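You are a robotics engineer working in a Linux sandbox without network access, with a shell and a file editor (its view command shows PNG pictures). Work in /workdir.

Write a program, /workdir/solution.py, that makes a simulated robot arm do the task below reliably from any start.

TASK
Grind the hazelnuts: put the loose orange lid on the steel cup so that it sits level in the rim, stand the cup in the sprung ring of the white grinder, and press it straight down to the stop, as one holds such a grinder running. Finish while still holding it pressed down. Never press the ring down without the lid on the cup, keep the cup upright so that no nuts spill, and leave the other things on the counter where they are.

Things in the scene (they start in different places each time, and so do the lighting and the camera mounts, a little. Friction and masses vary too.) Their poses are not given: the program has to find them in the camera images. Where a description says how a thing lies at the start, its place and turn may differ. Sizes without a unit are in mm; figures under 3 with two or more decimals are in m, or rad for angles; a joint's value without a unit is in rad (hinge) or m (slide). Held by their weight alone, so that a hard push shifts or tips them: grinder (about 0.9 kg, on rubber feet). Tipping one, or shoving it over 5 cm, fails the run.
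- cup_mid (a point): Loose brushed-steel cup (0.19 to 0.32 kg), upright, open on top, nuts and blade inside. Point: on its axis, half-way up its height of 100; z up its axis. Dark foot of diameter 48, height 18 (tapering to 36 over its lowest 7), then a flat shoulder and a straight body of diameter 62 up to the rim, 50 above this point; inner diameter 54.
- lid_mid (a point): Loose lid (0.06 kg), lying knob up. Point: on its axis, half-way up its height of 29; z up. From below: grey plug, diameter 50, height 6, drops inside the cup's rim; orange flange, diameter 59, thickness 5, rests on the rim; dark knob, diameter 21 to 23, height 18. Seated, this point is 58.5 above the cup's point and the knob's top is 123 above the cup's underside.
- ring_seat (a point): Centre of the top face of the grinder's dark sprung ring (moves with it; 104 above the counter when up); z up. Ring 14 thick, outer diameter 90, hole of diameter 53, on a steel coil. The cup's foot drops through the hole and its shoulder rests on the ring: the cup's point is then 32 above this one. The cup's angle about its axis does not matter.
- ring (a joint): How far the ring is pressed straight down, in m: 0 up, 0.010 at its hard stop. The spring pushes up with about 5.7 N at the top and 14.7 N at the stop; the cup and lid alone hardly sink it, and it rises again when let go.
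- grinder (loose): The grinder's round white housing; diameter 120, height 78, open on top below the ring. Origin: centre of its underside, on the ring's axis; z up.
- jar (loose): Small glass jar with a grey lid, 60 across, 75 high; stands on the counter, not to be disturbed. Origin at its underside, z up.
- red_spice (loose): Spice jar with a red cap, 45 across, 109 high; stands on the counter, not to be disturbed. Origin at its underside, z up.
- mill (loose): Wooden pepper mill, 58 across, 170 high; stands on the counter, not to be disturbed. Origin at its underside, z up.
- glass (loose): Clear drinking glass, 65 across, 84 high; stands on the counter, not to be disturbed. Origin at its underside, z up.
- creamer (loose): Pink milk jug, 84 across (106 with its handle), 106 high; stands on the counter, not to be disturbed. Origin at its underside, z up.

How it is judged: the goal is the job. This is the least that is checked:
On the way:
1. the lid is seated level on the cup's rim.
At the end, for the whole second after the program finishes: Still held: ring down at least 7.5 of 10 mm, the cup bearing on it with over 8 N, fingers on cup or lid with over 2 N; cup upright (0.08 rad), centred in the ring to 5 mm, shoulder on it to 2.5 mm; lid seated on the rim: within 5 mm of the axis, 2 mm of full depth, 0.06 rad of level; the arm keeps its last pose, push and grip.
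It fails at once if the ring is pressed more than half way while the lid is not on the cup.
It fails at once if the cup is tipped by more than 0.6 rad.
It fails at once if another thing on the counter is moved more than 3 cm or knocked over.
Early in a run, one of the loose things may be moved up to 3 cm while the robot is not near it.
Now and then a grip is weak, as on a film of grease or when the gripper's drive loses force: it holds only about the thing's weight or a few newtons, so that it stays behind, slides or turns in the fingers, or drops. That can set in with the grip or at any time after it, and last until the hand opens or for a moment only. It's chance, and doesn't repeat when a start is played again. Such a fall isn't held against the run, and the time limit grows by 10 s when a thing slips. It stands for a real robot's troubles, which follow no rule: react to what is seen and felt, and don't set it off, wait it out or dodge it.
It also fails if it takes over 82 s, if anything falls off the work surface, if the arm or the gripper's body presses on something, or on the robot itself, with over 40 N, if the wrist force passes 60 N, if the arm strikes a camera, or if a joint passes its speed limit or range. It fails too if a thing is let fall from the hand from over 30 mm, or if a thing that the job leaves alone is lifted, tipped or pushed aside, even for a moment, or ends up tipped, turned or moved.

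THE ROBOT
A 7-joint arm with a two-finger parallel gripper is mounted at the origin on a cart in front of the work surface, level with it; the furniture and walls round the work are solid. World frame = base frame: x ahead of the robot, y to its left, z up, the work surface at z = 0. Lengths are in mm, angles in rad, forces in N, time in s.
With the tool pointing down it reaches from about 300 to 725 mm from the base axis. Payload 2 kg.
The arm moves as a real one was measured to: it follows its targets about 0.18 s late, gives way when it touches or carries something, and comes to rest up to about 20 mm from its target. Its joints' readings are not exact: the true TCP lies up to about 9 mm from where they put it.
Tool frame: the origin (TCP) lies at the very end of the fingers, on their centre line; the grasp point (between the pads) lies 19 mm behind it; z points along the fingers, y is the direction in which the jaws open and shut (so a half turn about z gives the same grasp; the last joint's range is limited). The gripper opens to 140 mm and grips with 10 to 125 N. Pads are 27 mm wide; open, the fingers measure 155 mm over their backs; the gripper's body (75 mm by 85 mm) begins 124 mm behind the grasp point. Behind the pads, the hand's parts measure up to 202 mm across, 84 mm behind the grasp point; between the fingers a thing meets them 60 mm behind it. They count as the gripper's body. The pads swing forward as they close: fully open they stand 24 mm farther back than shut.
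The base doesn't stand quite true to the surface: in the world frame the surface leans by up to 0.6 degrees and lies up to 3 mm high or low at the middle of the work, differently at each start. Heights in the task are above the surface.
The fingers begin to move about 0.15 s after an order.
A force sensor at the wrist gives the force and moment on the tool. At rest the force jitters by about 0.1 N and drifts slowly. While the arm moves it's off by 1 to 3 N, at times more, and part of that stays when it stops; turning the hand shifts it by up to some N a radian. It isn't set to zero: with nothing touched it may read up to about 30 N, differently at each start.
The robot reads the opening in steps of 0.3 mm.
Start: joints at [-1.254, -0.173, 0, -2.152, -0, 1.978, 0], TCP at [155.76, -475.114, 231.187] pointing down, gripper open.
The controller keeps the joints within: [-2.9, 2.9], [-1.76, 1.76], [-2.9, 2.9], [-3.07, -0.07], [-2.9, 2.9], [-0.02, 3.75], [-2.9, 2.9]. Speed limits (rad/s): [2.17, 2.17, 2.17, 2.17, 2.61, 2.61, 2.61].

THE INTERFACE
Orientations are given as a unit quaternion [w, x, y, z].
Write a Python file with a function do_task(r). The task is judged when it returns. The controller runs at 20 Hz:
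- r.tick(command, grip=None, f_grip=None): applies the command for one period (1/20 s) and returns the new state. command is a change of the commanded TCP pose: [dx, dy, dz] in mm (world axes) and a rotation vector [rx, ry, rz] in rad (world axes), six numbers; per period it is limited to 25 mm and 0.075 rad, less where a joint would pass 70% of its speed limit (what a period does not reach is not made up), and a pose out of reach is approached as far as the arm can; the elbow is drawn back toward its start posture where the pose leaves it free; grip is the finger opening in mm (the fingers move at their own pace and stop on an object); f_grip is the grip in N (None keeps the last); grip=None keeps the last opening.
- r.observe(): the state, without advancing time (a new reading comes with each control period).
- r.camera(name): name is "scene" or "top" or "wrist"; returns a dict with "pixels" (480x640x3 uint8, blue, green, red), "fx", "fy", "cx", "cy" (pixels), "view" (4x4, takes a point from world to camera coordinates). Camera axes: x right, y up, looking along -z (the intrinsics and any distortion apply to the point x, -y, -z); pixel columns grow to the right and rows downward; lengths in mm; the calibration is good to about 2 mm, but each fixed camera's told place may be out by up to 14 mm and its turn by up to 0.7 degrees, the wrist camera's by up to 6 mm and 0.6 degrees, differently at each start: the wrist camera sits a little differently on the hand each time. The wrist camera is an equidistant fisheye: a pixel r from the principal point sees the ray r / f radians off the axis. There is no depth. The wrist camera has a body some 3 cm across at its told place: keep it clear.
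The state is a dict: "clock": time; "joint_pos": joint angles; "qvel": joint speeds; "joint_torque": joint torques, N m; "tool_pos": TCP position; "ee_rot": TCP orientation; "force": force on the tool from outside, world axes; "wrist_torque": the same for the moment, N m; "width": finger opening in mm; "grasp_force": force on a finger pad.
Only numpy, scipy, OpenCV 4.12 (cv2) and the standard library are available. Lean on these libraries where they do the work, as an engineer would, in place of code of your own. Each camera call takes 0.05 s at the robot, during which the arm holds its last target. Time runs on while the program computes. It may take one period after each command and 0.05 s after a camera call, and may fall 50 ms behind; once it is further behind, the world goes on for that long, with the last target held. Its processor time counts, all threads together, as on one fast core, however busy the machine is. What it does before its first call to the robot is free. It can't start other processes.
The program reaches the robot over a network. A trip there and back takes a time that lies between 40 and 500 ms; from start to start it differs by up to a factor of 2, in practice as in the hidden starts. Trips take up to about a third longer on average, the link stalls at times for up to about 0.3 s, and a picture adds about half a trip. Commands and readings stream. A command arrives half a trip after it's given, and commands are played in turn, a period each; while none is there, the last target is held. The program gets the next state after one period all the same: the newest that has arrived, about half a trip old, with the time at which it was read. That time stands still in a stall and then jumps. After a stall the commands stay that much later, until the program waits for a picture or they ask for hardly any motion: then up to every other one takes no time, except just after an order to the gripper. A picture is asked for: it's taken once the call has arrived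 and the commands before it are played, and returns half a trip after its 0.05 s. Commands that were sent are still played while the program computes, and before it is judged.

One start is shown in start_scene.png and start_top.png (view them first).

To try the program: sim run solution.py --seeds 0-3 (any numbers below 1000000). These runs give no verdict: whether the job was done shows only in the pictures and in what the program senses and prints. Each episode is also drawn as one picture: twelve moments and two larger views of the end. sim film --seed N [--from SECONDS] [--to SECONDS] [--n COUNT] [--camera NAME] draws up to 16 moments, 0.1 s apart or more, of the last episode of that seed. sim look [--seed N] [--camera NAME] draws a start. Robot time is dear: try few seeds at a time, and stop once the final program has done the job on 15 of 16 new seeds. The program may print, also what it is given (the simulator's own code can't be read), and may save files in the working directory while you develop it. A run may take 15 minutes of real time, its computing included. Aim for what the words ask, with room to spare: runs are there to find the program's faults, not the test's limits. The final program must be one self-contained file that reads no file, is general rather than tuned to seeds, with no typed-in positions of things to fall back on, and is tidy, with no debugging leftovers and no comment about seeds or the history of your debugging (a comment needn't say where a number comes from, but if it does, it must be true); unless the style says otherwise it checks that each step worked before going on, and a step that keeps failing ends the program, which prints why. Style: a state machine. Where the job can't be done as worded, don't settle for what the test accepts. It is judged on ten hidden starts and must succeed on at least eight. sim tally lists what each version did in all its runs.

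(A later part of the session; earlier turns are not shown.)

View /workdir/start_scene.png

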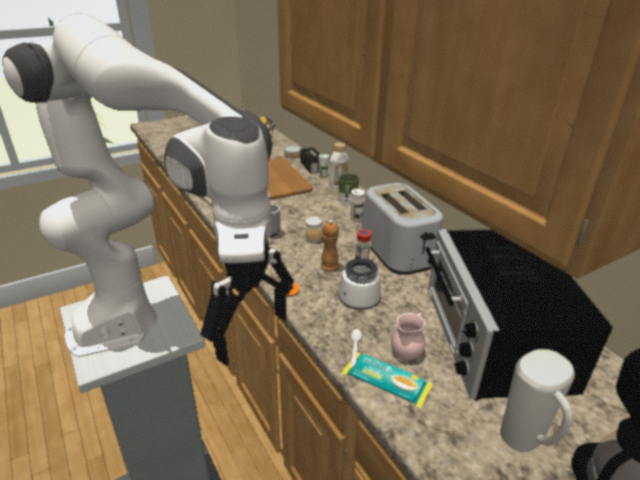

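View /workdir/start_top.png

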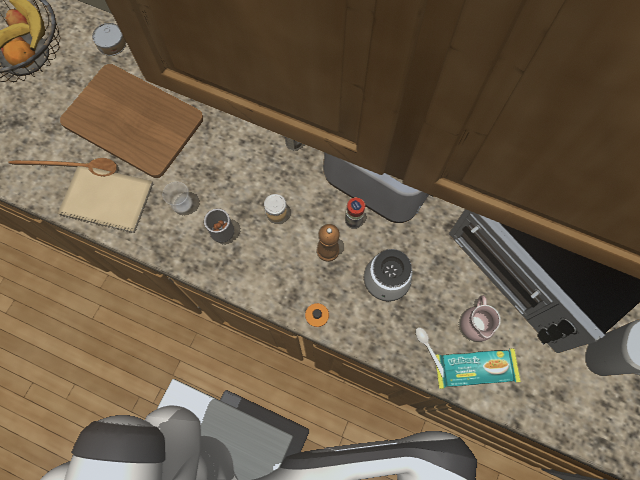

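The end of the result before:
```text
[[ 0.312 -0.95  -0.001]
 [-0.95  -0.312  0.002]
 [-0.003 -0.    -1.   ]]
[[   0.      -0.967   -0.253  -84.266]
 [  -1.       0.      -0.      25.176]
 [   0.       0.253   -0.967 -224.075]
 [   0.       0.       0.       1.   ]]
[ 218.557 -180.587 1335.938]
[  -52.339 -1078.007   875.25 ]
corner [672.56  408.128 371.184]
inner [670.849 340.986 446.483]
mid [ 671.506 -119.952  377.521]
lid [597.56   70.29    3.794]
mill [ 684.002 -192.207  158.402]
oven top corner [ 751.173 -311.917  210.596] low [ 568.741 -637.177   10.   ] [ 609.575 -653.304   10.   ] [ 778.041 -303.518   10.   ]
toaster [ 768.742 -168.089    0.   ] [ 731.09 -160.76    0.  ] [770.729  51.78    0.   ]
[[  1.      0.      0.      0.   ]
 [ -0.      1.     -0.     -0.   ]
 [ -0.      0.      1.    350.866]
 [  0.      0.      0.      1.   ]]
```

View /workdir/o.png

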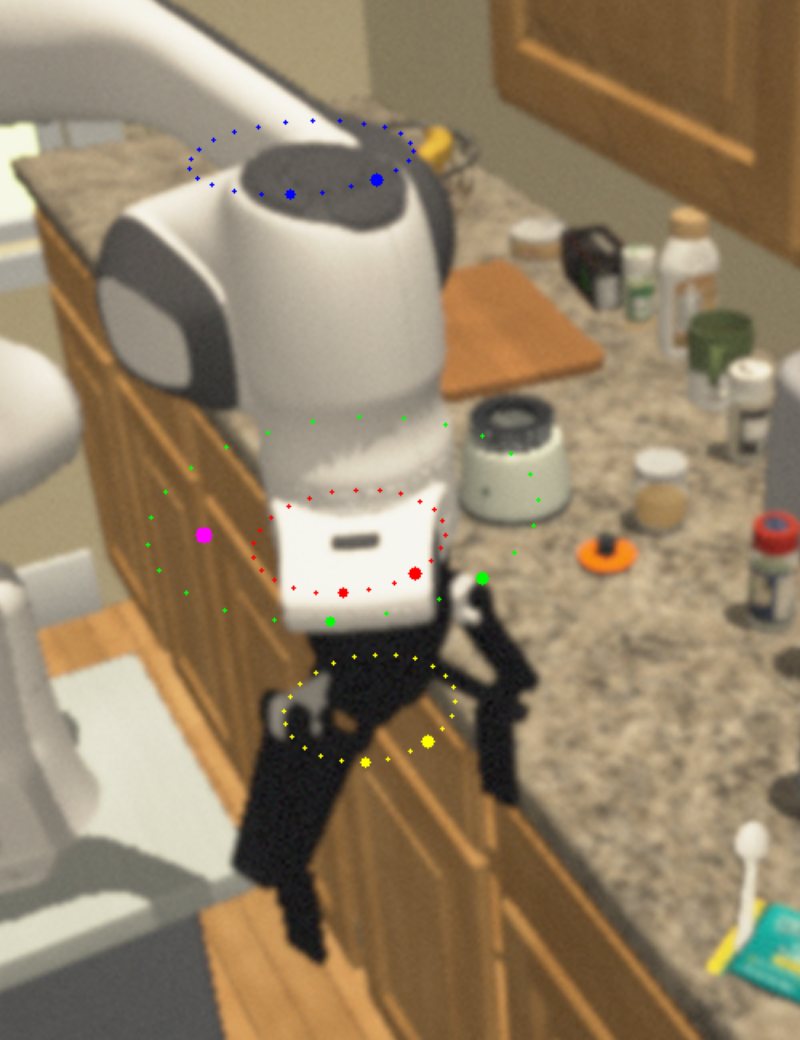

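```bash
cd /workdir; cat > probe1.py <<'E'
import numpy as np, pickle
from scipy.spatial.transform import Rotation as R
def ori(yaw,tilt): return R.from_euler('z',yaw,degrees=True)*R.from_euler('y',-tilt,degrees=True)*R.from_euler('x',np.pi)
def do_task(r):
    s=r.observe(); log=[];pics=[]
    rot=lambda s:R.from_quat(s['ee_rot'],scalar_first=True)
    C={'p':s['tool_pos'].copy(),'R':rot(s),'s':s}
    def tick(p,Rr,g=None,f=None):
        s=r.tick(np.r_[p-C['p'],(Rr*C['R'].inv()).as_rotvec()],g,f);C.update(p=p.copy(),R=Rr,s=s);log.append((p.copy(),Rr.as_quat(),s));return s
    def move(p,Rr=None,v=250,hold=15,g=None):
        p=np.array(p,float);Rr=Rr or C['R'];p0,R0=C['p'],C['R'];rv=(Rr*R0.inv()).as_rotvec()
        n=int(max(np.linalg.norm(p-p0)/v,np.linalg.norm(rv)/.8)*1.5*20)+2
        for i in range(1,n+1):
            u=i/n;u=u*u*(3-2*u);tick(p0+(p-p0)*u,R.from_rotvec(rv*u)*R0,g)
        for i in range(hold):tick(p,Rr)
    def pic(tag,n='wrist'):
        c=r.camera(n);pics.append((tag,c,r.observe(),len(log)));print(tag,C['p'].round(1),(C['s']['tool_pos']-C['p']).round(1),np.degrees((rot(C['s'])*C['R'].inv()).as_rotvec()).round(2),C['s']['force'].round(1),C['s']['width'])
    pic('t0','top')
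    move([400,-330,230],ori(-10,20),g=50,hold=20);pic('a')
    move([550,-325,150],ori(0,20),hold=20);pic('cup');pic('cupt','top');pic('cups','scene')
    move([450,-100,200],hold=20);pic('b')
    move([560,228,190],hold=20);pic('ring');pic('rings','scene')
    move([585,74,190],hold=0);move([585,74,70],hold=20);pic('lid')
    move([470,-60,70],hold=0);move([470,-60,30],hold=10,g=0);pic('closed')
    f0=C['s']['force'].copy()
    for i in range(120):
        s=tick(C['p']+[0,0,-.6],C['R'])
        if s['force'][2]-f0[2]>18:break
    move(C['p'],hold=20);pic('press')
    move(C['p']+[0,0,50],v=40,hold=15)
    for d in([2,0,0],[2,0,0],[-2,0,0],[-2,0,0],[0,2,0],[0,2,0],[0,-2,0],[0,-2,0]):
        move(C['p']+d,hold=10);pic('step')
    pickle.dump((log,pics),open('data/p1.pkl','wb'))
E
sim run probe1.py --seeds 1; cat > a2.py <<'E'
import pickle,numpy as np,cv2
np.set_printoptions(precision=1,suppress=True,linewidth=200)
log,pics=pickle.load(open('data/p1.pkl','rb'))
im=[p[1]['pixels'] for p in pics[1:10]]
cv2.imwrite('m1.png',np.vstack([np.hstack(im[3*j:3*j+3]) for j in range(3)]))
for i,(p,q,s) in enumerate(log):
    if i%3==0:print(i,round(s['clock'],2),p,s['tool_pos']-p,s['force'],s['width'].__round__(1))
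E
python3 a2.py
```

View /workdir/m1.png

```text
seed 1: ran (35.58 s)
  peaks (forces smoothed over 0.04 s; joint_speed as a share of its limit): {'wrist_N': 30.23, 'joint_speed': 0.31}
  printed:
    t0 [ 155.3 -473.8  230. ] [0. 0. 0.] [0. 0. 0.] [ 1.5 -8.9 -4.1] 139.965
    a [ 400. -330.  230.] [-4.1  0.5 -3. ] [ 0.64  1.36 -0.38] [ 1.7 -6.4 -3.5] 49.965999999999994
    cup [ 550. -325.  150.] [-9.   1.1 -4.5] [ 0.19  1.28 -0.35] [ 1.5 -6.2 -3.5] 49.965999999999994
    cupt [ 550. -325.  150.] [-9.   1.1 -4.5] [ 0.19  1.28 -0.35] [ 1.5 -6.2 -3.5] 49.965999999999994
    cups [ 550. -325.  150.] [-9.   1.1 -4.5] [ 0.19  1.28 -0.35] [ 1.5 -6.2 -3.5] 49.965999999999994
    b [ 450. -100.  200.] [ 3.2 -2.2 -2.4] [ 0.06 -0.15  0.3 ] [ 1.6 -6.2 -3.4] 49.965999999999994
    ring [560. 228. 190.] [-3.9 -2.6 -2.6] [ 0.33 -0.08  0.41] [ 1.5 -6.2 -3.5] 49.965999999999994
    rings [560. 228. 190.] [-3.9 -2.6 -2.6] [ 0.33 -0.08  0.41] [ 1.5 -6.2 -3.5] 49.965999999999994
    lid [585.  74.  70.] [-6.7 -2.5 -6.2] [-0.04  1.28  0.24] [ 1.5 -6.4 -3.4] 49.965999999999994
    closed [470. -60.  30.] [-8.4  3.  -2.7] [ 0.44  1.12 -0.12] [ 1.6 -5.9 -4.2] 0.0
    press [470.  -60.  -13.8] [-7.5  1.1 20.7] [ 0.75 -1.68 -0.06] [-11.6  -5.6  17.7] 0.0
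    step [472.  -60.   36.2] [ 2.  -2.2 -4.6] [-0.34 -0.18  0.16] [ 1.5 -6.5 -3.1] 0.0
    step [474.  -60.   36.2] [ 0.1 -2.6 -4.5] [-0.41 -0.17  0.15] [ 1.8 -6.3 -3.6] 0.0
    step [472.  -60.   36.2] [ 2.  -4.6 -4.5] [-0.47 -0.16  0.06] [ 1.7 -6.  -3.7] 0.0
    step [470.  -60.   36.2] [ 3.3 -4.8 -4.9] [-0.46 -0.09  0.06] [ 1.5 -6.  -3.5] 0.0
    step [470.  -58.   36.2] [ 3.2 -5.  -5. ] [-0.43 -0.05  0.07] [ 1.6 -6.3 -3.5] 0.0
    step [470.  -56.   36.2] [ 3.  -4.9 -5.1] [-0.4  -0.01  0.07] [ 1.7 -6.4 -3.3] 0.0
    step [470.  -58.   36.2] [ 2.8 -4.4 -5.1] [-0.34 -0.   -0.18] [ 1.5 -6.2 -3.4] 0.0
    step [470.  -60.   36.2] [ 2.5 -4.2 -5.1] [-0.29 -0.   -0.41] [ 1.2 -6.5 -3.5] 0.0
seed 1 drawn, picture: /workdir/pics/film_2_1.png
1 run
0 0.28 [ 155.7 -473.6  230. ] [-0.4 -0.2 -0. ] [ 1.5 -9.  -4. ] 140.0
3 0.42 [ 161.  -470.5  230. ] [-5.7 -3.4  0. ] [ 1.7 -8.7 -4.2] 140.0
6 0.58 [ 171.9 -464.1  230. ] [-16.6  -9.8   0. ] [ 1.5 -9.  -4.2] 137.6
9 0.72 [ 187.5 -454.9  230. ] [-31.3 -18.2  -0.4] [ 0.9 -9.3 -5. ] 102.9
12 0.87 [ 206.8 -443.6  230. ] [-45.4 -26.3  -2. ] [ 0.9 -9.2 -4.6] 67.7
15 1.03 [ 228.9 -430.6  230. ] [-53.  -32.7  -3.4] [ 0.8 -9.7 -3.4] 50.0
18 1.18 [ 252.8 -416.5  230. ] [-57.9 -36.8  -3.4] [ 0.6 -9.  -4.5] 50.0
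21 1.33 [ 277.7 -401.9  230. ] [-61.1 -38.9  -2.9] [ 2.3 -8.5 -3.4] 50.0
24 1.47 [ 302.5 -387.3  230. ] [-66.  -41.2  -2.6] [ 2.1 -7.5 -4.6] 50.0
27 1.62 [ 326.5 -373.2  230. ] [-64.8 -40.1  -2.7] [ 1.2 -7.2 -4.5] 50.0
30 1.78 [ 348.5 -360.2  230. ] [-60.7 -37.1  -3. ] [ 1.1 -7.2 -3.2] 50.0
33 1.93 [ 367.8 -348.9  230. ] [-55.7 -33.5  -3.3] [ 2.9 -6.9 -4. ] 50.0
36 2.08 [ 383.4 -339.8  230. ] [-48.4 -28.6  -3.6] [ 2.8 -6.3 -3.5] 50.0
39 2.23 [ 394.3 -333.3  230. ] [-39.8 -23.   -4. ] [ 3.4 -6.2 -3.7] 50.0
42 2.38 [ 399.6 -330.2  230. ] [-27.5 -15.1  -4.2] [ 2.  -6.4 -3. ] 50.0
45 2.52 [ 400. -330.  230.] [-14.8  -6.5  -4. ] [ 1.8 -5.9 -3. ] 50.0
48 2.68 [ 400. -330.  230.] [-6.7 -0.9 -3.5] [ 2.1 -6.7 -3.2] 50.0
51 2.83 [ 400. -330.  230.] [-4.7  0.5 -3.4] [ 1.8 -6.4 -3.4] 50.0
54 2.98 [ 400. -330.  230.] [-4.8  0.2 -3.3] [ 1.4 -6.5 -3.5] 50.0
57 3.13 [ 400. -330.  230.] [-4.7  0.  -3.1] [ 1.3 -6.6 -3.2] 50.0
60 3.28 [ 400. -330.  230.] [-4.4  0.3 -3. ] [ 1.7 -6.5 -3.6] 50.0
63 3.42 [ 400. -330.  230.] [-4.1  0.5 -3. ] [ 1.7 -6.4 -3.5] 50.0
66 3.92 [ 407.6 -329.7  225.9] [-11.    0.8   1.2] [ 1.6 -6.3 -3.5] 50.0
69 4.07 [ 427.4 -329.1  215.4] [-30.8   0.1  11.8] [ 1.8 -6.4 -3.5] 50.0
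72 4.2 [ 454.8 -328.2  200.8] [-56.3  -0.4  26.3] [ 0.8 -6.9 -3.2] 50.0
75 4.37 [ 485.2 -327.2  184.6] [-75.9   0.8  36.5] [ 1.4 -6.9 -1.6] 50.0
78 4.5 [ 514.1 -326.2  169.1] [-87.5   2.9  40.7] [ 0.9 -5.6 -2.4] 50.0
81 4.67 [ 536.9 -325.4  157. ] [-80.    4.1  35.9] [ 1.9 -7.2 -3.9] 50.0
84 4.81 [ 549.1 -325.   150.5] [-63.9   4.6  26.6] [ 1.6 -6.3 -3.1] 50.0
87 4.95 [ 550. -325.  150.] [-39.4   5.   12.2] [ 1.4 -7.1 -3.9] 50.0
90 5.11 [ 550. -325.  150.] [-19.3   4.5  -0.6] [ 2.6 -6.3 -3.9] 50.0
93 5.27 [ 550. -325.  150.] [-11.4   2.7  -6.1] [ 2.1 -6.2 -4.2] 50.0
96 5.42 [ 550. -325.  150.] [-9.7  1.6 -5.3] [ 1.9 -6.2 -3.7] 50.0
99 5.57 [ 550. -325.  150.] [-9.1  1.2 -4.5] [ 1.8 -6.1 -3.1] 50.0
102 5.72 [ 550. -325.  150.] [-9.   1.1 -4.5] [ 1.4 -6.3 -3.5] 50.0
105 5.85 [ 550. -325.  150.] [-9.   1.1 -4.5] [ 1.5 -6.2 -3.5] 50.0
108 6.97 [ 547.5 -319.4  151.2] [-6.5 -4.4 -5.7] [ 1.5 -6.3 -3.3] 50.0
111 7.12 [ 540.8 -304.2  154.6] [  0.2 -19.6  -9.1] [ 1.4 -6.2 -3.2] 50.0
114 7.28 [ 530.7 -281.6  159.6] [ 10.6 -41.7 -14.1] [ 1.4 -7.  -3.7] 50.0
117 7.42 [ 518.4 -253.8  165.8] [ 23.2 -63.6 -20.1] [ 1.9 -7.5 -3.8] 50.0
120 7.58 [ 504.7 -223.   172.7] [ 32.1 -75.7 -24.4] [ 1.6 -7.3 -3.9] 50.0
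123 7.72 [ 490.7 -191.5  179.7] [ 38.7 -83.7 -25.6] [ 2.1 -7.  -3.1] 50.0
126 7.87 [ 477.3 -161.5  186.3] [ 41.4 -84.  -24.6] [ 1.1 -6.5 -3.7] 50.0
129 8.02 [ 465.6 -135.2  192.2] [ 40.9 -78.1 -22.3] [ 1.2 -5.5 -2.4] 50.0
132 8.18 [ 456.6 -114.8  196.7] [ 37.1 -65.5 -18.4] [ 1.4 -6.2 -3.3] 50.0
135 8.32 [ 451.1 -102.5  199.4] [ 30.8 -49.8 -14.2] [ 0.8 -5.5 -3.5] 50.0
138 8.47 [ 450. -100.  200.] [ 20.1 -28.3  -9.3] [ 1.8 -5.7 -4.3] 50.0
141 8.62 [ 450. -100.  200.] [ 11.1 -11.5  -4.7] [ 1.7 -5.3 -3.4] 50.0
144 8.77 [ 450. -100.  200.] [ 6.3 -3.8 -2.2] [ 1.5 -6.  -3.2] 50.0
147 8.93 [ 450. -100.  200.] [ 4.5 -2.  -2.2] [ 1.  -6.2 -3.5] 50.0
150 9.07 [ 450. -100.  200.] [ 3.8 -2.2 -2.7] [ 1.5 -6.4 -3.5] 50.0
153 9.22 [ 450. -100.  200.] [ 3.5 -2.3 -2.6] [ 1.7 -6.3 -3.3] 50.0
156 9.38 [ 450. -100.  200.] [ 3.2 -2.2 -2.5] [ 1.5 -6.8 -3.4] 50.0
159 9.85 [450.7 -97.9 199.9] [ 1.9 -3.7 -2.3] [ 1.4 -6.3 -3.2] 50.0
162 10.01 [454.1 -87.7 199.6] [ -1.6 -13.9  -2. ] [ 1.6 -6.3 -3.4] 50.0
165 10.15 [460.  -70.2 199.1] [ -7.4 -31.   -1.5] [ 1.6 -6.8 -3.2] 50.0
168 10.3 [467.9 -46.6 198.4] [-14.3 -49.2  -0.9] [ 2.2 -7.5 -3.3] 50.0
171 10.46 [477.4 -18.3 197.5] [-21.1 -62.8  -0.4] [ 1.6 -7.2 -3. ] 50.0
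174 10.61 [488.   13.3 196.5] [-28.7 -72.5  -0.8] [ 2.2 -6.9 -3.8] 50.0
177 10.74 [499.3  46.9 195.5] [-36.1 -83.5  -0.6] [ 1.3 -6.5 -3.8] 50.0
180 10.9 [510.7  81.1 194.5] [-39.2 -87.4   0.3] [ 1.4 -6.2 -2.7] 50.0
183 11.06 [522.  114.7 193.5] [-40. -88.   1.] [-0.  -6.6 -2.8] 50.0
186 11.2 [532.6 146.3 192.5] [-40.4 -89.    1.4] [ 1.3 -6.1 -2.9] 50.0
189 11.36 [542.1 174.6 191.6] [-38.3 -83.1   1.4] [ 2.  -5.8 -3.3] 50.0
192 11.51 [550.  198.2 190.9] [-35.4 -75.5   1.2] [ 1.9 -7.  -4.3] 50.0
195 11.65 [555.9 215.7 190.4] [-31.5 -65.6   0.9] [ 1.3 -6.8 -3.4] 50.0
198 11.8 [559.3 225.9 190.1] [-24.7 -49.8   0.5] [ 1.9 -5.5 -3.3] 50.0
201 11.96 [560. 228. 190.] [-15.9 -29.2  -0.4] [ 2.2 -6.2 -2.9] 50.0
204 12.11 [560. 228. 190.] [ -9.1 -13.4  -1.6] [ 1.9 -5.8 -4.2] 50.0
207 12.26 [560. 228. 190.] [-5.9 -4.  -3. ] [ 1.6 -5.2 -3.3] 50.0
210 12.41 [560. 228. 190.] [-4.6 -2.4 -3.5] [ 1.4 -6.4 -3.2] 50.0
213 12.56 [560. 228. 190.] [-4.  -3.1 -3.2] [ 1.7 -6.4 -3.4] 50.0
216 12.71 [560. 228. 190.] [-3.9 -3.  -2.8] [ 1.5 -6.4 -2.9] 50.0
219 12.86 [560. 228. 190.] [-3.9 -2.7 -2.6] [ 1.3 -6.2 -3.3] 50.0
222 13.64 [560.7 223.7 190. ] [-4.7  2.  -2.9] [ 1.5 -6.3 -3.4] 50.0
225 13.79 [563.9 203.9 190. ] [-7.9 21.7 -2.9] [ 1.7 -6.1 -3.5] 50.0
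228 13.95 [568.8 173.8 190. ] [-12.1  50.4  -2.7] [ 0.9 -5.4 -3.5] 50.0
231 14.1 [574.4 139.5 190. ] [-13.1  73.2  -2.1] [ 1.  -4.7 -2.9] 50.0
234 14.24 [579.6 107.3 190. ] [-10.9  79.6  -3.3] [ 1.4 -5.8 -2.1] 50.0
237 14.39 [583.5  83.4 190. ] [-8.8 69.5 -6.1] [ 1.8 -6.  -2.9] 50.0
240 14.55 [585.  74. 190.] [-5.6 43.2 -6.7] [ 1.4 -5.9 -3.7] 50.0
243 14.69 [585.   74.  178.9] [-2.  15.6  4.9] [ 1.9 -7.4 -3.6] 50.0
246 14.85 [585.  74. 152.] [ 0.1 -2.9 32.2] [ 1.7 -7.3 -2.7] 50.0
249 15.0 [585.   74.  118.8] [ 0.  -5.5 63.1] [ 2.2 -6.3 -2.2] 50.0
252 15.15 [585.   74.   88.8] [-2.5 -4.3 79.7] [ 1.4 -6.9 -2.3] 50.0
255 15.29 [585.   74.   71.3] [-5.2 -1.9 70.4] [ 0.8 -5.9 -3.3] 50.0
258 15.45 [585.  74.  70.] [-7.  -1.2 35.4] [ 0.8 -6.4 -3.6] 50.0
261 15.53 [585.  74.  70.] [-7.5 -1.5 18.2] [ 1.2 -5.8 -4.2] 50.0
264 15.74 [585.  74.  70.] [-7.7 -2.7 -5.5] [ 1.6 -5.8 -4.9] 50.0
267 15.9 [585.  74.  70.] [-7.  -3.1 -6.4] [ 1.7 -6.3 -3.4] 50.0
270 16.05 [585.  74.  70.] [-6.8 -2.6 -6.2] [ 1.5 -6.2 -3.5] 50.0
273 16.19 [585.  74.  70.] [-6.8 -2.4 -6.2] [ 1.6 -6.4 -3.4] 50.0
276 16.34 [585.  74.  70.] [-6.7 -2.5 -6.2] [ 1.5 -6.4 -3.4] 50.0
279 16.85 [579.6  67.8  70. ] [-1.3  3.6 -6.2] [ 1.3 -6.3 -3.4] 50.0
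282 16.99 [565.6  51.4  70. ] [12.7 19.9 -6.2] [ 1.5 -6.2 -3.5] 50.0
285 17.15 [546.   28.5  70. ] [32.5 40.5 -6.2] [ 2.4 -5.3 -3.5] 50.0
288 17.3 [523.8   2.6  70. ] [50.3 56.8 -7.7] [ 2.6 -5.5 -3.7] 50.0
291 17.44 [502.1 -22.6  70. ] [58.7 64.7 -9.7] [ 2.1 -5.6 -3.4] 50.0
294 17.6 [483.9 -43.8  70. ] [ 55.5  57.8 -10.2] [ 1.4 -6.  -3.3] 50.0
297 17.74 [472.5 -57.1  70. ] [45.4 44.5 -9.5] [ 1.4 -5.  -3.5] 50.0
300 17.89 [470. -60.  67.] [25.9 23.  -5.5] [ 2.1 -6.  -2.8] 50.0
303 18.04 [470.  -60.   40.4] [ 8.8  6.  22.3] [ 1.2 -6.4 -3.6] 50.0
306 18.19 [470. -60.  30.] [-0.1 -0.9 33.5] [ 1.6 -6.5 -2.3] 49.1
309 18.35 [470. -60.  30.] [-2.3 -1.  26.1] [ 1.9 -6.3 -2. ] 11.1
312 18.5 [470. -60.  30.] [-5.9  1.9  7.9] [ 1.3 -6.3 -3.5] 0.0
315 18.65 [470. -60.  30.] [-8.4  3.  -2.7] [ 1.6 -5.9 -4.2] 0.0
318 19.13 [470.  -60.   28.2] [-7.2  2.  -1.2] [ 1.8 -6.3 -3.4] 0.0
321 19.27 [470.  -60.   26.4] [-7.3  2.   0.6] [ 1.8 -6.3 -3.5] 0.0
324 19.43 [470.  -60.   24.6] [-7.5  1.3  2.3] [ 1.6 -6.4 -3.4] 0.0
327 19.57 [470.  -60.   22.8] [-7.4  1.5  3.9] [ 1.8 -6.3 -3.4] 0.0
330 19.73 [470. -60.  21.] [-7.6  2.1  4.2] [ 1.5 -6.5 -3.3] 0.0
333 19.88 [470.  -60.   19.2] [-8.1  2.5  4.1] [ 1.8 -6.3 -3.4] 0.0
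336 20.03 [470.  -60.   17.4] [-8.3  2.8  3.9] [ 1.4 -6.4 -3.3] 0.0
339 20.17 [470.  -60.   15.6] [-8.2  2.9  4.2] [ 1.5 -6.2 -3.4] 0.0
342 20.33 [470.  -60.   13.8] [-8.1  3.2  4.1] [ 1.6 -6.4 -3.5] 0.0
345 20.48 [470. -60.  12.] [-8.   3.4  4.2] [ 1.7 -6.3 -3.5] 0.0
348 20.63 [470.  -60.   10.2] [-7.9  3.7  4.1] [ 1.6 -6.6 -3.3] 0.0
351 20.77 [470.  -60.    8.4] [-7.8  3.7  4.2] [ 1.5 -6.3 -3.2] 0.0
354 20.93 [470.  -60.    6.6] [-7.8  2.9  4.2] [ 1.6 -6.5 -3.3] 0.0
357 21.08 [470.  -60.    4.8] [-7.8  1.3  4.3] [ 1.5 -6.5 -3.5] 0.0
360 21.23 [470. -60.   3.] [-7.6  1.   4.6] [ 1.4 -6.6 -3.7] 0.0
363 21.37 [470.  -60.    1.2] [-7.4  1.6  5.5] [-2.7 -7.3  3.4] 0.0
366 21.52 [470.  -60.   -0.6] [-7.4  1.6  7.4] [-2.6 -7.2  3.4] 0.0
369 21.68 [470.  -60.   -2.4] [-7.4  1.5  9.2] [-3.1 -7.1  4.7] 0.0
372 21.83 [470.  -60.   -4.2] [-7.4  1.5 11. ] [-4.  -7.1  6.1] 0.0
375 21.97 [470. -60.  -6.] [-7.4  1.4 12.8] [-4.8 -7.   7.1] 0.0
378 22.13 [470.  -60.   -7.8] [-7.5  1.4 14.7] [-5.6 -6.7  8.8] 0.0
381 22.28 [470.  -60.   -9.6] [-7.5  1.3 16.5] [-6.6 -6.8 10.5] 0.0
384 22.43 [470.  -60.  -11.4] [-7.5  1.3 18.3] [-7.4 -6.7 11.7] 0.0
387 22.57 [470.  -60.  -13.2] [-7.5  1.2 20.1] [-8.4 -6.1 13.5] 0.0
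390 22.73 [470.  -60.  -13.8] [-7.5  1.2 20.7] [-9.1 -6.3 15. ] 0.0
393 22.88 [470.  -60.  -13.8] [-7.5  1.2 20.7] [-10.2  -5.8  16.6] 0.0
396 23.03 [470.  -60.  -13.8] [-7.6  1.1 20.7] [-10.6  -5.9  16.9] 0.0
399 23.18 [470.  -60.  -13.8] [-7.5  1.1 20.7] [-11.1  -5.9  17.3] 0.0
402 23.33 [470.  -60.  -13.8] [-7.5  1.1 20.7] [-11.2  -5.7  17.7] 0.0
405 23.48 [470.  -60.  -13.8] [-7.5  1.1 20.7] [-11.4  -5.7  17.8] 0.0
408 23.62 [470.  -60.  -13.8] [-7.5  1.1 20.7] [-11.4  -5.8  17.9] 0.0
411 24.1 [470.  -60.  -13.7] [-7.5  1.1 20.6] [-12.   -5.8  18.1] 0.0
414 24.26 [470.  -60.  -12.3] [-7.5  1.1 19.3] [-11.8  -5.6  17.9] 0.0
417 24.4 [470.  -60.   -9.5] [-7.5  1.1 16.5] [-11.7  -5.7  17.8] 0.0
420 24.55 [470.  -60.   -5.6] [-7.5  1.1 12.6] [-11.8  -5.3  17.8] 0.0
423 24.7 [470.  -60.   -0.8] [-7.4  1.2  7.7] [-15.2  -5.   21.5] 0.0
426 24.86 [470.  -60.    4.5] [-7.3  1.3  2.4] [-12.9  -6.1  17.7] 0.0
429 25.0 [470.  -60.   10.2] [-7.2  1.3 -3.3] [-10.9  -5.4  13.5] 0.0
432 25.14 [470. -60.  16.] [-7.1  1.4 -9. ] [-8.5 -4.8  9.2] 0.0
435 25.31 [470.  -60.   21.5] [ -6.8   1.6 -14.3] [-2.2 -5.7 -0.5] 0.0
438 25.46 [470.  -60.   26.5] [ -1.3   0.5 -16.8] [ 1.5 -6.3 -3.6] 0.0
441 25.6 [470.  -60.   30.8] [  2.4  -1.1 -18. ] [ 1.6 -6.1 -3.6] 0.0
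444 25.76 [470.  -60.   33.9] [  4.6  -3.2 -16.1] [ 1.6 -6.4 -3.8] 0.0
447 25.91 [470.  -60.   35.8] [  5.   -4.4 -12.8] [ 1.8 -6.2 -3.6] 0.0
450 26.06 [470.  -60.   36.2] [ 4.8 -4.2 -9. ] [ 2.4 -6.5 -3.5] 0.0
453 26.19 [470.  -60.   36.2] [ 4.5 -3.7 -6.3] [ 1.5 -6.3 -3.6] 0.0
456 26.35 [470.  -60.   36.2] [ 4.2 -3.4 -4.7] [ 1.8 -6.5 -3.5] 0.0
459 26.51 [470.  -60.   36.2] [ 3.9 -3.1 -4.5] [ 1.4 -6.2 -3.6] 0.0
462 26.66 [470.  -60.   36.2] [ 3.8 -3.  -4.7] [ 1.8 -6.4 -3.6] 0.0
465 26.81 [471.  -60.   36.2] [ 2.7 -2.8 -4.7] [ 1.8 -6.5 -3.4] 0.0
468 26.95 [472.  -60.   36.2] [ 1.7 -2.7 -4.7] [ 1.7 -6.2 -3.4] 0.0
471 27.1 [472.  -60.   36.2] [ 1.8 -2.6 -4.7] [ 1.5 -6.5 -3.7] 0.0
474 27.26 [472.  -60.   36.2] [ 1.9 -2.3 -4.7] [ 1.4 -6.5 -3.6] 0.0
477 27.74 [473.  -60.   36.2] [ 1.1 -2.1 -4.6] [ 1.5 -6.4 -3.3] 0.0
480 27.9 [474.  -60.   36.2] [ 0.1 -2.1 -4.6] [ 1.6 -6.5 -3.6] 0.0
483 28.05 [474.  -60.   36.2] [ 0.1 -2.1 -4.6] [ 1.8 -6.3 -3.5] 0.0
486 28.2 [474.  -60.   36.2] [ 0.2 -2.3 -4.5] [ 1.6 -6.1 -3.5] 0.0
489 28.69 [473.  -60.   36.2] [ 1.  -4.  -4.5] [ 1.6 -6.4 -3.5] 0.0
492 28.84 [472.  -60.   36.2] [ 2.  -4.1 -4.5] [ 1.6 -6.3 -3.4] 0.0
495 28.99 [472.  -60.   36.2] [ 2.  -4.2 -4.5] [ 1.6 -6.2 -3.5] 0.0
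498 29.12 [472.  -60.   36.2] [ 2.  -4.5 -4.5] [ 1.7 -6.1 -3.5] 0.0
501 29.62 [471.  -60.   36.2] [ 3.1 -4.5 -4.5] [ 1.6 -6.3 -3.5] 0.0
504 29.77 [470.  -60.   36.2] [ 4.1 -4.5 -4.5] [ 1.4 -6.1 -3.5] 0.0
507 29.93 [470.  -60.   36.2] [ 4.  -4.6 -4.5] [ 1.6 -6.3 -3.3] 0.0
510 30.07 [470.  -60.   36.2] [ 3.6 -4.7 -4.8] [ 1.6 -6.3 -3.4] 0.0
513 30.56 [470.  -59.   36.2] [ 3.3 -5.8 -5. ] [ 1.6 -6.2 -3.4] 0.0
516 30.7 [470.  -58.   36.2] [ 3.3 -6.7 -5. ] [ 1.7 -6.  -3.5] 0.0
519 30.86 [470.  -58.   36.2] [ 3.3 -6.6 -5. ] [ 1.6 -6.3 -3.4] 0.0
522 31.01 [470.  -58.   36.2] [ 3.2 -5.6 -5. ] [ 1.6 -6.3 -3.4] 0.0
525 31.49 [470.  -57.   36.2] [ 3.2 -5.6 -5. ] [ 1.3 -6.4 -3.5] 0.0
528 31.63 [470.  -56.   36.2] [ 3.2 -6.6 -5. ] [ 1.6 -6.2 -3.2] 0.0
531 31.79 [470.  -56.   36.2] [ 3.2 -6.4 -5. ] [ 1.5 -6.6 -3.2] 0.0
534 31.94 [470.  -56.   36.2] [ 3.1 -5.4 -5.1] [ 1.5 -6.2 -3.6] 0.0
537 32.41 [470.  -57.   36.2] [ 3.  -3.4 -5. ] [ 1.4 -6.2 -3.4] 0.0
540 32.56 [470.  -58.   36.2] [ 3.  -2.4 -5. ] [ 1.6 -6.4 -3.5] 0.0
543 32.7 [470.  -58.   36.2] [ 3.  -2.6 -5. ] [ 1.4 -6.1 -3.2] 0.0
546 32.85 [470.  -58.   36.2] [ 2.8 -3.9 -5.1] [ 1.5 -6.4 -3.3] 0.0
549 33.33 [470.  -59.   36.2] [ 2.8 -3.2 -5.1] [ 1.7 -6.2 -3.3] 0.0
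552 33.48 [470.  -60.   36.2] [ 2.8 -2.2 -5.1] [ 1.5 -6.5 -3.3] 0.0
555 33.63 [470.  -60.   36.2] [ 2.7 -2.6 -5.1] [ 1.6 -6.4 -3.1] 0.0
558 33.78 [470.  -60.   36.2] [ 2.5 -3.8 -5.1] [ 1.7 -6.4 -3.5] 0.0
```

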